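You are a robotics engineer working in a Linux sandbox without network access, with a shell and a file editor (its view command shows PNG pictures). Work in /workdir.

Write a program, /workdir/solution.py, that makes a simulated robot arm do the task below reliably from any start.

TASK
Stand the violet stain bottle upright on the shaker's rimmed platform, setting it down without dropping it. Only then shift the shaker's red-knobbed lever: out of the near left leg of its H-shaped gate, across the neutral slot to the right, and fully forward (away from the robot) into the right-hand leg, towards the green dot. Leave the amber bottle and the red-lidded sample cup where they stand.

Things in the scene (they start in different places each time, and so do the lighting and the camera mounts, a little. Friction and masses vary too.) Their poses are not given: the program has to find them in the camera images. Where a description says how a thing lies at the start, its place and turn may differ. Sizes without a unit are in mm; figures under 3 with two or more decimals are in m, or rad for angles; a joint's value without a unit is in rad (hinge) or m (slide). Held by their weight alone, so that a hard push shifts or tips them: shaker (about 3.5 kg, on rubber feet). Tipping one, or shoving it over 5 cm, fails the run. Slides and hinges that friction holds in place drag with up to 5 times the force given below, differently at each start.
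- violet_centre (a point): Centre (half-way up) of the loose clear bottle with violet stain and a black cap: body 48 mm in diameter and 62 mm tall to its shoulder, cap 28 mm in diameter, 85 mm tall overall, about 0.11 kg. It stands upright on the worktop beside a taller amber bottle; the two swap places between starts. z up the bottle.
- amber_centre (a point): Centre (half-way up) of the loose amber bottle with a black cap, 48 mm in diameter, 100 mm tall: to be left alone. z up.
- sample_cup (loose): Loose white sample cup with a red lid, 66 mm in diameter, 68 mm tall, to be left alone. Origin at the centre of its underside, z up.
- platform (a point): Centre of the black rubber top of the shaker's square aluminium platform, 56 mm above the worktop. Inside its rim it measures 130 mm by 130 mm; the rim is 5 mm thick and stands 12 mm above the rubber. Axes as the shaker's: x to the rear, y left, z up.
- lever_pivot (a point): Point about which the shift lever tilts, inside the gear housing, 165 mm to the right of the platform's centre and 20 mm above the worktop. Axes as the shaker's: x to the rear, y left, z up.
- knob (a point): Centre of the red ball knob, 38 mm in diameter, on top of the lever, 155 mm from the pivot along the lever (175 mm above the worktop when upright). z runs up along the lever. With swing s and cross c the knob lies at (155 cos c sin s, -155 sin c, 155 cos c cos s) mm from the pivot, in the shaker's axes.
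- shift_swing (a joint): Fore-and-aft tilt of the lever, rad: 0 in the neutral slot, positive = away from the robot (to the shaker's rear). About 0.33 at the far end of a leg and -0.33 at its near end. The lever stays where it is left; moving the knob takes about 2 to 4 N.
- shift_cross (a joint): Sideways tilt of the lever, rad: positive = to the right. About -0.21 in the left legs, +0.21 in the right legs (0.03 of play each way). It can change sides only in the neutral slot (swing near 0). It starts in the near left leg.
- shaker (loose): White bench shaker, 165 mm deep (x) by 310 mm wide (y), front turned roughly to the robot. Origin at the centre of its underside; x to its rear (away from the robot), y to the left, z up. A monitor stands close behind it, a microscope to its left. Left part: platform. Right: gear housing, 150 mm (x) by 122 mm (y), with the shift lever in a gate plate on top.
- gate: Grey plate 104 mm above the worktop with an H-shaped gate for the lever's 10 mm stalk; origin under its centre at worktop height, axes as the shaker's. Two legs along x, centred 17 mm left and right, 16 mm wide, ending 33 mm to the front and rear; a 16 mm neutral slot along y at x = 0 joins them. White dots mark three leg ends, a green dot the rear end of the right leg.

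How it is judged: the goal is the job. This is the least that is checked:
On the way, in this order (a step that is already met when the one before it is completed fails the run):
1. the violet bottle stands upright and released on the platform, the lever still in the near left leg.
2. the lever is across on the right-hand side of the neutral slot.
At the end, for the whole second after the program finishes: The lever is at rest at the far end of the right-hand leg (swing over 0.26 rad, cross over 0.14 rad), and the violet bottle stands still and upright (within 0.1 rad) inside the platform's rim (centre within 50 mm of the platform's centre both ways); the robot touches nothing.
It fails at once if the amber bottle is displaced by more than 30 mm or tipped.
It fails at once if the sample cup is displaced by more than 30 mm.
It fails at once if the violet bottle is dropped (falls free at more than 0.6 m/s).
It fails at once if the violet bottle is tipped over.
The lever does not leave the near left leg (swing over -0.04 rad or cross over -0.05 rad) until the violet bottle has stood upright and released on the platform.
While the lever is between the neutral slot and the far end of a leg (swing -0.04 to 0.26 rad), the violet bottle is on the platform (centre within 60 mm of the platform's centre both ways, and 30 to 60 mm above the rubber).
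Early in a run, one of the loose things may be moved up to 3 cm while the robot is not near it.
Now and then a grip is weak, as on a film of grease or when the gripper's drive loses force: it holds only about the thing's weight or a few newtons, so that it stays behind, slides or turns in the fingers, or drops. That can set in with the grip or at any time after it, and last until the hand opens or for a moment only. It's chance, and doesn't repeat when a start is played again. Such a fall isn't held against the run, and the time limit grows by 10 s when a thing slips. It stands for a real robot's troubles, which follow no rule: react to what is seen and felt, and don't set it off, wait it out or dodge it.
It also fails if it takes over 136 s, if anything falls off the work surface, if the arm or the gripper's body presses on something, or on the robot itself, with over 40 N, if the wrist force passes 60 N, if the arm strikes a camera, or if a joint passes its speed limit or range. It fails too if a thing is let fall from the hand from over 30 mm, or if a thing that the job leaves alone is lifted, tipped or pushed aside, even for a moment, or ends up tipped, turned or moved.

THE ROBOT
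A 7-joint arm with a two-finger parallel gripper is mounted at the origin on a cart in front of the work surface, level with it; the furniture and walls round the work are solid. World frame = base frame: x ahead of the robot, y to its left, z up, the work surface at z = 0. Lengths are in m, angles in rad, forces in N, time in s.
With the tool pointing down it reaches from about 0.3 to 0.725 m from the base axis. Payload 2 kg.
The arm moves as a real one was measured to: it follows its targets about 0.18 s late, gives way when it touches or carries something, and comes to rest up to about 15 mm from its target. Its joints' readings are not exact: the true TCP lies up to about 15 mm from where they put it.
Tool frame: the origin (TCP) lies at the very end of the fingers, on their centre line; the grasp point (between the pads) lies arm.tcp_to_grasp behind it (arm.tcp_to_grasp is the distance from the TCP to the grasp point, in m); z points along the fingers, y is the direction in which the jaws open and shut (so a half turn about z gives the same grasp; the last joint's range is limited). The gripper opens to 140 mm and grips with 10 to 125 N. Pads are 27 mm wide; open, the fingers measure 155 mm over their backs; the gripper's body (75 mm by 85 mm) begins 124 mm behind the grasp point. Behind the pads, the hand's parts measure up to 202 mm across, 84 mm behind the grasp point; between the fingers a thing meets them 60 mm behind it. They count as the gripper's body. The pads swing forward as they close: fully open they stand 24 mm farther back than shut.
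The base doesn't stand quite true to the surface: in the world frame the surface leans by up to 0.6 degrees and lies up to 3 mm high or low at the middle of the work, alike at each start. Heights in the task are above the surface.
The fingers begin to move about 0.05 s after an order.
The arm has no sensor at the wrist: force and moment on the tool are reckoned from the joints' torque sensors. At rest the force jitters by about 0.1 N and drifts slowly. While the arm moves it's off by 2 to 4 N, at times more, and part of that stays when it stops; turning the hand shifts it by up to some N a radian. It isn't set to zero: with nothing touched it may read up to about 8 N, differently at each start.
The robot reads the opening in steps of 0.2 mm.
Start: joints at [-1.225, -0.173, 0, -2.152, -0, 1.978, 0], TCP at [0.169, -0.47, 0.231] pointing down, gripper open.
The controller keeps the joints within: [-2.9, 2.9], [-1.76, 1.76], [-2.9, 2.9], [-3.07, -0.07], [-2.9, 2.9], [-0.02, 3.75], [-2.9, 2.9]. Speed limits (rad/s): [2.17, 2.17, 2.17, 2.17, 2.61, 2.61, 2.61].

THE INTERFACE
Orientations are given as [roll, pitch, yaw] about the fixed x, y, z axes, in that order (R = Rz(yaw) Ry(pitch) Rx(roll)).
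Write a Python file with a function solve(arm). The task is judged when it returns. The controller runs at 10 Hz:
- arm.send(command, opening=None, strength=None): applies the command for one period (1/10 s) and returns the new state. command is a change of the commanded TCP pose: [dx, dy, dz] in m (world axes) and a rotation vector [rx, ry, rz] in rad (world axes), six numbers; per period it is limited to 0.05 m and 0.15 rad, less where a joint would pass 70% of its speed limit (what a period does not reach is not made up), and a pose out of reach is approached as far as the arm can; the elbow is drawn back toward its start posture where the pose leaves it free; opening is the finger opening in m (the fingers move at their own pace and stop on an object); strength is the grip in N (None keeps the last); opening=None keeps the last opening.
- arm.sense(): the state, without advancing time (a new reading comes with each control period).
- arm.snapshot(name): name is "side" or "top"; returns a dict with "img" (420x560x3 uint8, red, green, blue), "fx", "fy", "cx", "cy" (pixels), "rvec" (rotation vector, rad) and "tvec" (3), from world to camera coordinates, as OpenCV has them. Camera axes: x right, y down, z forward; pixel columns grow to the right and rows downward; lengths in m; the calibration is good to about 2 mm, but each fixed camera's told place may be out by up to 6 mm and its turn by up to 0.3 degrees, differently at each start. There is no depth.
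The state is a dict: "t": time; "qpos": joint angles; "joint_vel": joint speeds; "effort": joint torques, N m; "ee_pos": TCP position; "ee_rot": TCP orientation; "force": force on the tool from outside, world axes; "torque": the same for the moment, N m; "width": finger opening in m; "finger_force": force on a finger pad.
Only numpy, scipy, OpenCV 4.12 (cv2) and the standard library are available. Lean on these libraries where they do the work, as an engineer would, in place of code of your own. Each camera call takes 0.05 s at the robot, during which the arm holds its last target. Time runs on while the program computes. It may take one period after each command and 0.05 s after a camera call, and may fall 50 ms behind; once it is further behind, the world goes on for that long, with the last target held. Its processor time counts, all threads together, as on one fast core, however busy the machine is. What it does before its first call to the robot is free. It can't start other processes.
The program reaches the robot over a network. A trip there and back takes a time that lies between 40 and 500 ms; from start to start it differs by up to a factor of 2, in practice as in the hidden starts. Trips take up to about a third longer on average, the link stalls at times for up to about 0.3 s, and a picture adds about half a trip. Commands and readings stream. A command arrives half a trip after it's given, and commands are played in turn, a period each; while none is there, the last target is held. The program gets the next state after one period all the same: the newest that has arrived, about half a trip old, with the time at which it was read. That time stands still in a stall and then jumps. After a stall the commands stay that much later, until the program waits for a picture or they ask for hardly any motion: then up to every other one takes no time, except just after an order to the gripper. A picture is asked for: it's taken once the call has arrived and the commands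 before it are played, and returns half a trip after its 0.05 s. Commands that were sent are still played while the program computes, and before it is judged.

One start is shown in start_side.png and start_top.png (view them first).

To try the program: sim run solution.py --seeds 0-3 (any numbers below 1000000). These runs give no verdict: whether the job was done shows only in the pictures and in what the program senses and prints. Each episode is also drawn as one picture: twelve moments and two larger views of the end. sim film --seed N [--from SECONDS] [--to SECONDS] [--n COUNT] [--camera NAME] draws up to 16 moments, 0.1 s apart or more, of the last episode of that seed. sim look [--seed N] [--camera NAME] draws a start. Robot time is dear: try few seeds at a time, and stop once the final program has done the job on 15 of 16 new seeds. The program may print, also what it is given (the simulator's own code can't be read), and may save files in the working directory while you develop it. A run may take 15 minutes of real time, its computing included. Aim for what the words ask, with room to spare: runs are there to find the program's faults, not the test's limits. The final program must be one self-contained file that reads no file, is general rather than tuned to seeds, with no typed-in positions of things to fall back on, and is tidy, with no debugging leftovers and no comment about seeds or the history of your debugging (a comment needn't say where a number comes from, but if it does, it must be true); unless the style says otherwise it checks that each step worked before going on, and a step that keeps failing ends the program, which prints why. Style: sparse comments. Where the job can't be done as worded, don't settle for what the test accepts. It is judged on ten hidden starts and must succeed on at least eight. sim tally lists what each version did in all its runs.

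View /workdir/start_side.png

View /workdir/start_top.png

```bash
cd /workdir; ls -la; sim --help; sim run --help; sim look --help; nproc; python3 -c "import cv2,scipy,numpy;print(cv2.__version__,scipy.__version__,numpy.__version__)"
```

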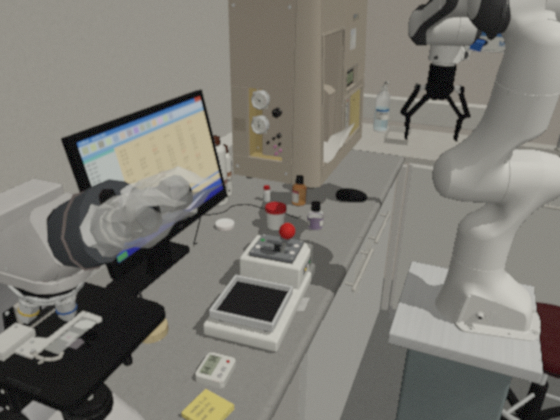

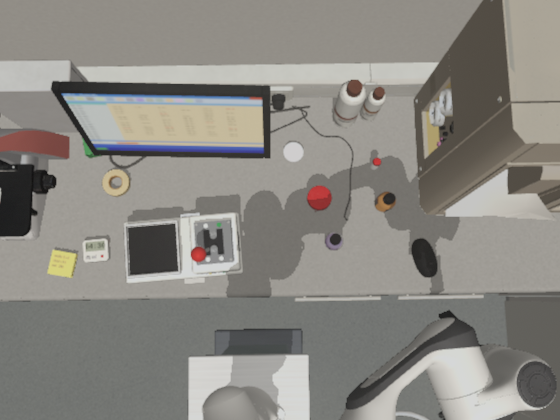

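```text
total 576
drwxr-xr-x  3 agent agent   4096 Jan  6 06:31 .
drwxr-xr-x 23 root  root    4096 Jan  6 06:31 ..
drwxr-xr-x  2 agent agent   4096 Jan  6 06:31 pics
-rw-r--r--  1 agent agent 341645 Jan  1  1970 start_side.png
-rw-r--r--  1 agent agent 231480 Jan  1  1970 start_top.png
usage: sim [-h] {run,look,film,tally} ...

positional arguments:
  {run,look,film,tally}

options:
  -h, --help            show this help message and exit
usage: sim run [-h] [--seeds SEEDS] [--film] program

positional arguments:
  program

options:
  -h, --help     show this help message and exit
  --seeds SEEDS
  --film
usage: sim look [-h] [--seed SEED] [--camera CAMERA]

options:
  -h, --help       show this help message and exit
  --seed SEED
  --camera CAMERA
4
4.12.0 1.16.1 2.3.5
```

```bash
cd /workdir; for s in 1 2 3; do sim look --seed $s; done; ls pics; sim film --help; sim tally
cat > grab.py <<'E'
import numpy as np, pickle, time, os
def solve(arm):
    s=arm.sense()
    d={n:[arm.snapshot(n) for _ in range(2)] for n in ("top","side")}
    print(s, arm.tcp_to_grasp, [a for a in dir(arm) if a[0]!='_'])
    for n in d: print({k:v for k,v in d[n][0].items() if k!='img'})
    print(arm.sense()['t'])
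    os.makedirs('data',exist_ok=True)
    pickle.dump(d,open('data/g%d.pkl'%int(abs(d['top'][0]['tvec'][0])*1e6),'wb'))
E
sim run grab.py --seeds 0-1; ls data pics
```

```text
picture: /workdir/pics/look_1.png
picture: /workdir/pics/look_2.png
picture: /workdir/pics/look_3.png
look_1.png
look_2.png
look_3.png
usage: sim film [-h] [--seed SEED] [--from START] [--to STOP] [--n N]
                [--camera CAMERA]

options:
  -h, --help       show this help message and exit
  --seed SEED
  --from START
  --to STOP
  --n N
  --camera CAMERA
no runs yet
seed 0: ran (4.04 s)
  peaks (forces smoothed over 0.04 s; joint_speed as a share of its limit): {'wrist_N': 0.07, 'joint_speed': 0.0}
  printed:
    {'t': 0.0, 'qpos': array([-1.22500881e+00, -1.74456361e-01,  1.68582175e-05, -2.15090937e+00,
           -1.30711190e-07,  1.97816904e+00,  1.64559029e-05]), 'joint_vel': array([-0.00067368, -0.00049443, -0.00055646, -0.00022149,  0.00054628,
           -0.00013238,  0.00010158]), 'effort': array([ -0.88008   , -26.23781357,  -0.95054547,  24.67363031,
             0.2991496 ,   2.80433996,   0.20444224]), 'ee_pos': array([ 0.16960952, -0.47077138,  0.23207838]), 'ee_rot': array([ 3.14158964e+00, -1.71602399e-03, -1.22500861e+00]), 'force': array([ 1.76594581,  1.14673182, -1.77741133]), 'torque': array([ 0.17991325, -0.21573527,  0.03923147]), 'finger_force': 0.0, 'width': 0.139986} 0.0188 ['MotionError', 'send', 'sense', 'snapshot', 'tcp_to_grasp']
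    {'fx': 559.46380885173, 'fy': 559.46380885173, 'cx': 280.06442989852314, 'cy': 210.06809685231195, 'rvec': array([ 2.15240118, -2.14611966,  0.15707072]), 'tvec': array([-0.06040178,  0.54285298,  1.44444926])}
    {'fx': 489.3385165013707, 'fy': 489.3385165013707, 'cx': 273.44407566617355, 'cy': 210.31596492352784, 'rvec': array([ 0.47534699, -2.43472214,  1.55832953]), 'tvec': array([0.44146423, 0.22095507, 1.13378174])}
    2.5333
seed 1: ran (4.53 s)
  peaks (forces smoothed over 0.04 s; joint_speed as a share of its limit): {'wrist_N': 0.07, 'joint_speed': 0.0}
  printed:
    {'t': 0.0, 'qpos': array([-1.22499820e+00, -1.74446639e-01,  2.06438670e-06, -2.15091993e+00,
            2.86592497e-06,  1.97819710e+00, -4.51162945e-06]), 'joint_vel': array([-0.00056593, -0.00022078,  0.00084935,  0.00041596,  0.00063878,
           -0.00069168,  0.00031268]), 'effort': array([  0.91720611, -25.82961711,   0.87267814,  23.48698416,
             0.78889851,   2.28208059,   0.10770444]), 'ee_pos': array([ 0.16961019, -0.47077577,  0.23207099]), 'ee_rot': array([-3.14159039e+00, -1.72380190e-03, -1.22499279e+00]), 'force': array([-0.45013745, -2.6955898 , -0.50156328]), 'torque': array([-0.0260771 ,  0.00266325, -0.04812229]), 'finger_force': 0.0, 'width': 0.139986} 0.0188 ['MotionError', 'send', 'sense', 'snapshot', 'tcp_to_grasp']
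    {'fx': 559.46380885173, 'fy': 559.46380885173, 'cx': 280.06442989852314, 'cy': 210.06809685231195, 'rvec': array([ 2.1425903 , -2.18323936,  0.13637455]), 'tvec': array([-0.06642787,  0.51004274,  1.45185195])}
    {'fx': 489.3385165013707, 'fy': 489.3385165013707, 'cx': 273.44407566617355, 'cy': 210.31596492352784, 'rvec': array([ 0.46468931, -2.46610443,  1.54572834]), 'tvec': array([0.43913368, 0.21885914, 1.15442012])}
    2.975
2 run
data:
g60401.pkl
g66427.pkl

pics:
look_1.png
look_2.png
look_3.png
```

View /workdir/pics/look_1.png

View /workdir/pics/look_2.png

View /workdir/pics/look_3.png

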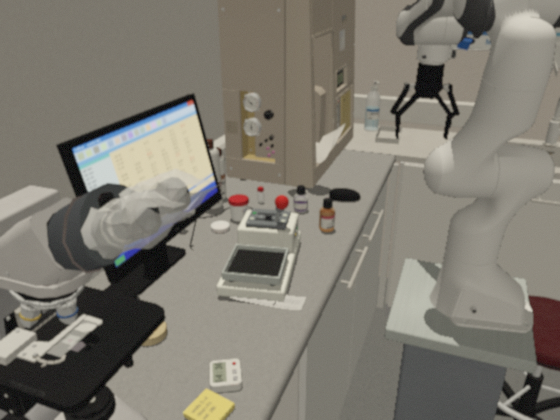

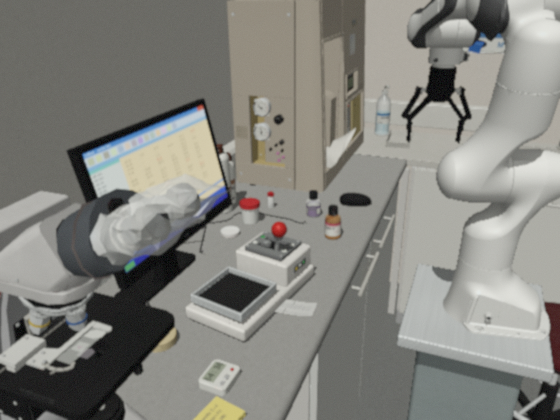

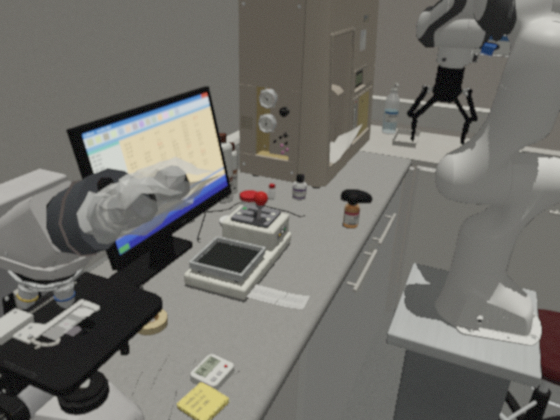

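```bash
cd /workdir; cat > grab.py <<'E'
import numpy as np, pickle, time, os
def solve(arm):
    d={n:[arm.snapshot(n)] for n in ("top","side")}
    f='data/g%d.pkl'%int(abs(d['top'][0]['tvec'][0])*1e6)
    print(f, arm.sense()['t'])
    pickle.dump(d,open(f,'wb'))
E
sim run grab.py --seeds 2-13 | grep -v -e peaks -e printed > log.txt; cat log.txt
python3 - <<'E'
import re,os,pickle,cv2,numpy as np
os.rename('data/g60401.pkl','data/s0.pkl');os.rename('data/g66427.pkl','data/s1.pkl')
for s,f in re.findall(r'seed (\d+).*?(data/g\d+.pkl)',open('log.txt').read(),re.S): os.rename(f,f'data/s{s}.pkl')
ims=[pickle.load(open(f'data/s{s}.pkl','rb'))['top'][0]['img'][70:320,60:480,::-1] for s in range(12)]
cv2.imwrite('m.png',np.vstack([np.hstack(ims[i:i+3]) for i in range(0,12,3)]))
d=pickle.load(open('data/s0.pkl','rb'))
a=cv2.resize(d['top'][0]['img'][150:300,110:420,::-1],None,fx=4.5,fy=4.5,interpolation=cv2.INTER_CUBIC)
b=cv2.resize(d['side'][0]['img'][165:360,130:440,::-1],None,fx=4.5,fy=4.5,interpolation=cv2.INTER_CUBIC)
cv2.imwrite('z.png',np.vstack([a,b]))
for n in d:
    c=d[n][0];R=cv2.Rodrigues(c['rvec'])[0];print(n,-R.T@c['tvec'],R)
E
```

View /workdir/m.png

View /workdir/z.png

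```text
seed 2: ran (2.79 s)
    data/g54910.pkl 1.2667
seed 3: ran (2.86 s)
    data/g65053.pkl 1.3167
seed 4: ran (2.55 s)
    data/g63734.pkl 1.05
seed 5: ran (2.92 s)
    data/g64253.pkl 1.3667
seed 6: ran (2.91 s)
    data/g93150.pkl 1.3583
seed 7: ran (2.7 s)
    data/g88476.pkl 1.1833
seed 8: ran (2.52 s)
    data/g67843.pkl 1.0333
seed 9: ran (2.92 s)
    data/g59691.pkl 1.3667
seed 10: ran (2.5 s)
    data/g77184.pkl 1.0167
seed 11: ran (2.8 s)
    data/g74409.pkl 1.275
seed 12: ran (2.46 s)
    data/g89981.pkl 0.9833
seed 13: ran (2.92 s)
    data/g52432.pkl 1.3667
12 run
top [ 0.33266556 -0.05377694  1.50705443] [[ 0.00265101 -0.99998922  0.00381109]
 [-0.98988826 -0.0031647  -0.14181401]
 [ 0.14182454 -0.0033966  -0.98988598]]
side [0.050937   1.03386404 0.67653781] [[-0.92553464 -0.37863937 -0.0042254 ]
 [-0.15473162  0.3883588  -0.90842477]
 [ 0.34560635 -0.84012479 -0.41802701]]
```

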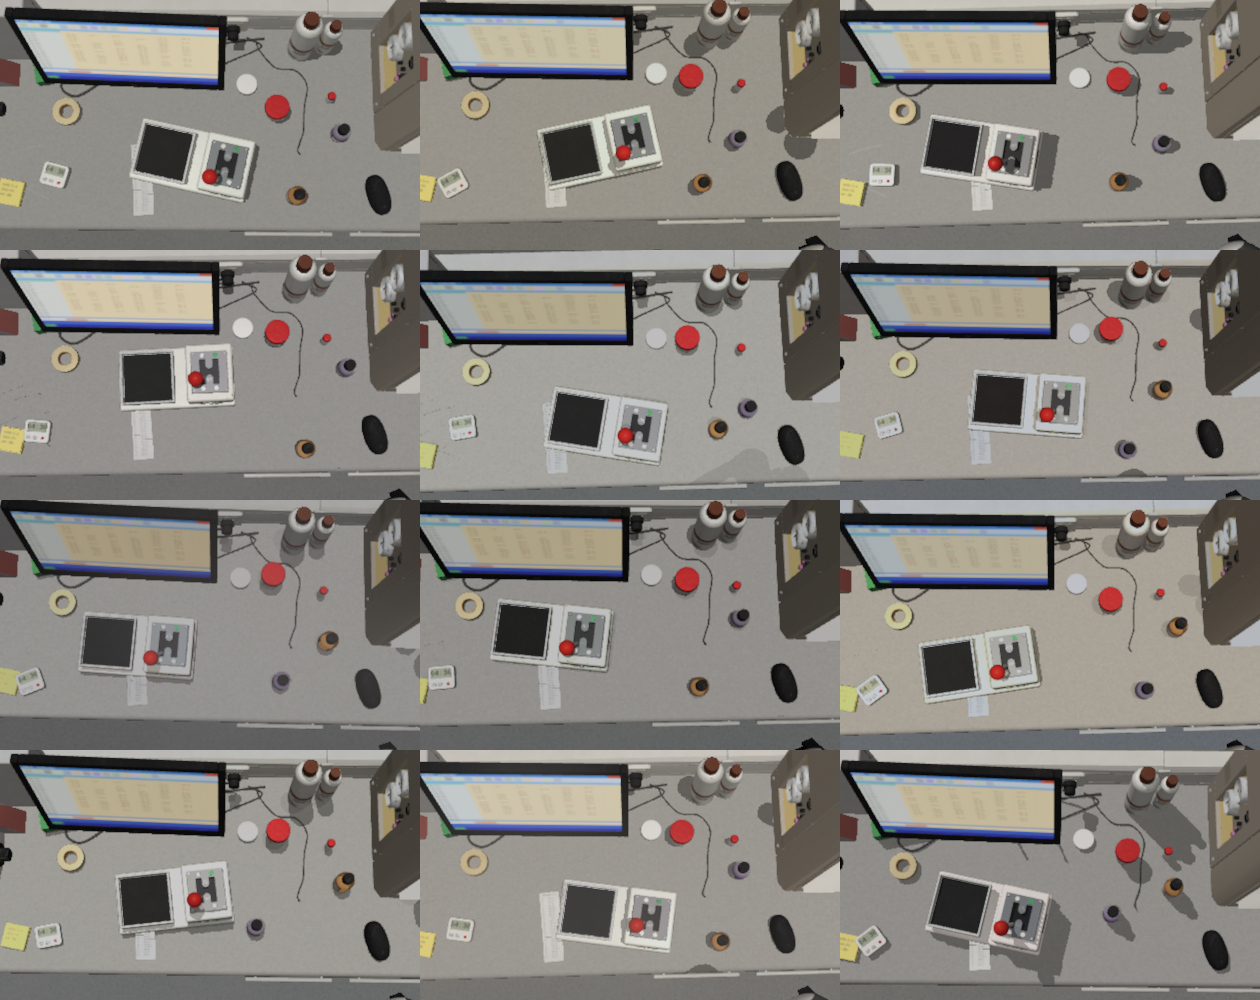

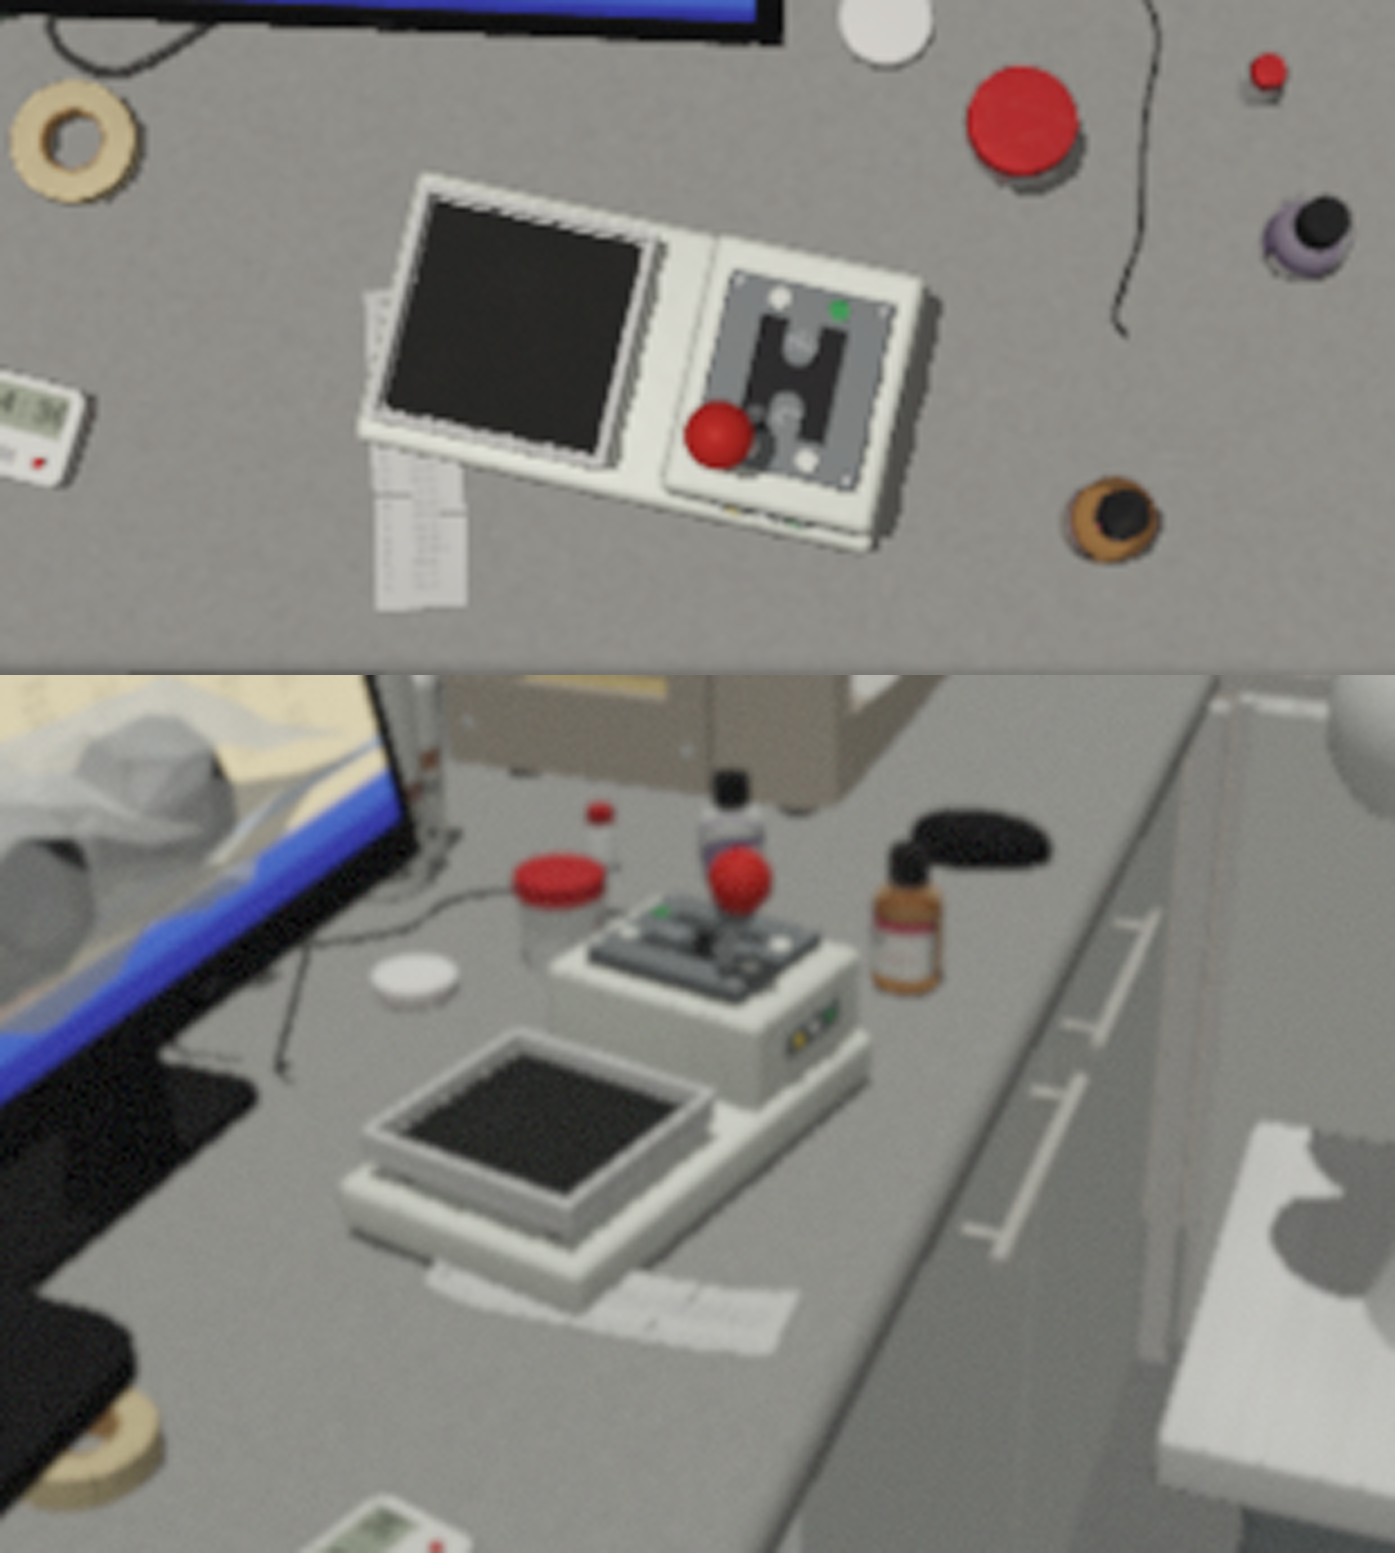

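```bash
cd /workdir; cat > v0.py <<'E'
import pickle,cv2,numpy as np
rows=[]
def P(c):
    R=cv2.Rodrigues(c['rvec'])[0];K=np.array([[c['fx'],0,c['cx']],[0,c['fy'],c['cy']],[0,0,1]]);return K@np.c_[R,c['tvec']]
def ortho(c,z,x0,x1,y0,y1,r):
    A=np.array([[0,-r,x1],[-r,0,y1],[0,0,z],[0,0,1]])
    return cv2.warpPerspective(c['img'],P(c)@A,(int((y1-y0)/r),int((x1-x0)/r)),flags=cv2.INTER_CUBIC|cv2.WARP_INVERSE_MAP)
if __name__=='__main__':
  for s in range(14):
    d=pickle.load(open(f'data/s{s}.pkl','rb'));t=d['top'][0]
    hsv=cv2.cvtColor(t['img'],cv2.COLOR_RGB2HSV)
    f=cv2.GaussianBlur(t['img'].astype(np.float32),(0,0),1.2)
    v=(np.minimum(f[...,2],f[...,0]+8)-f[...,1])/(f.mean(2)+20)
    v[:150]=0;v[300:]=0;v[:,:280]=0;v[:,430:]=0
    v[f[...,0]>f[...,2]+10]=0
    y,x=np.unravel_index(v.argmax(),v.shape);print(s,x,y,v.max(),f[y,x],f[y+20,x-20])
    rows.append(cv2.resize(t['img'][y-18:y+18,x-18:x+18,::-1],None,fx=6,fy=6,interpolation=cv2.INTER_NEAREST))
  cv2.imwrite('m.png',np.vstack([np.hstack(rows[:7]),np.hstack(rows[7:])]))
  d=pickle.load(open(f'data/s0.pkl','rb'))
  cv2.imwrite('z.png',np.hstack([cv2.resize(d[n][0]['img'][...,::-1],None,fx=1.7,fy=1.7) for n in d]))
E
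python3 v0.py
```

View /workdir/m.png

View /workdir/z.png

```text
0 392 203 0.125934 [90.58594 81.31941 95.0441 ] [144.37788 142.88348 137.80475]
1 371 211 0.1151582 [92.23526  79.877625 92.33178 ] [151.36353 147.1815  137.53258]
2 374 216 0.1246527 [107.88265  96.3007  111.92848] [153.07565 150.16162 143.89151]
3 401 192 0.12805738 [85.323166 76.502045 89.80419 ] [147.71407 145.00816 142.07928]
4 383 233 0.15048318 [ 94.68194  84.19005 101.25098] [122.86785  93.06685  59.15176]
5 341 270 0.14450014 [100.96926  90.98109 108.33484] [165.7358  160.62752 152.71019]
6 335 252 0.1374996 [104.1055   94.20761 111.14087] [148.35681 146.45839 143.7716 ]
7 373 190 0.11101793 [72.14317  65.4431   75.550804] [146.7795  144.412   140.56293]
8 362 262 0.12935324 [75.97013  71.392654 84.3379  ] [167.52783 160.78415 150.07495]
9 280 150 0.13863389 [11.310753 11.141155 15.675762] [156.88586 154.59938 149.14095]
10 378 196 0.14326489 [ 99.25681   86.207085 102.84034 ] [156.17612 151.77495 146.02321]
11 331 240 0.16731302 [89.07214 77.84108 95.84143] [144.0809  141.67288 137.79758]
12 398 217 0.186125 [80.18802 69.4201  87.87654] [156.4639  154.88971 151.08661]
13 367 231 0.08881905 [103.375275  96.11804  106.96761 ] [153.20958 119.94402  82.67447]
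```

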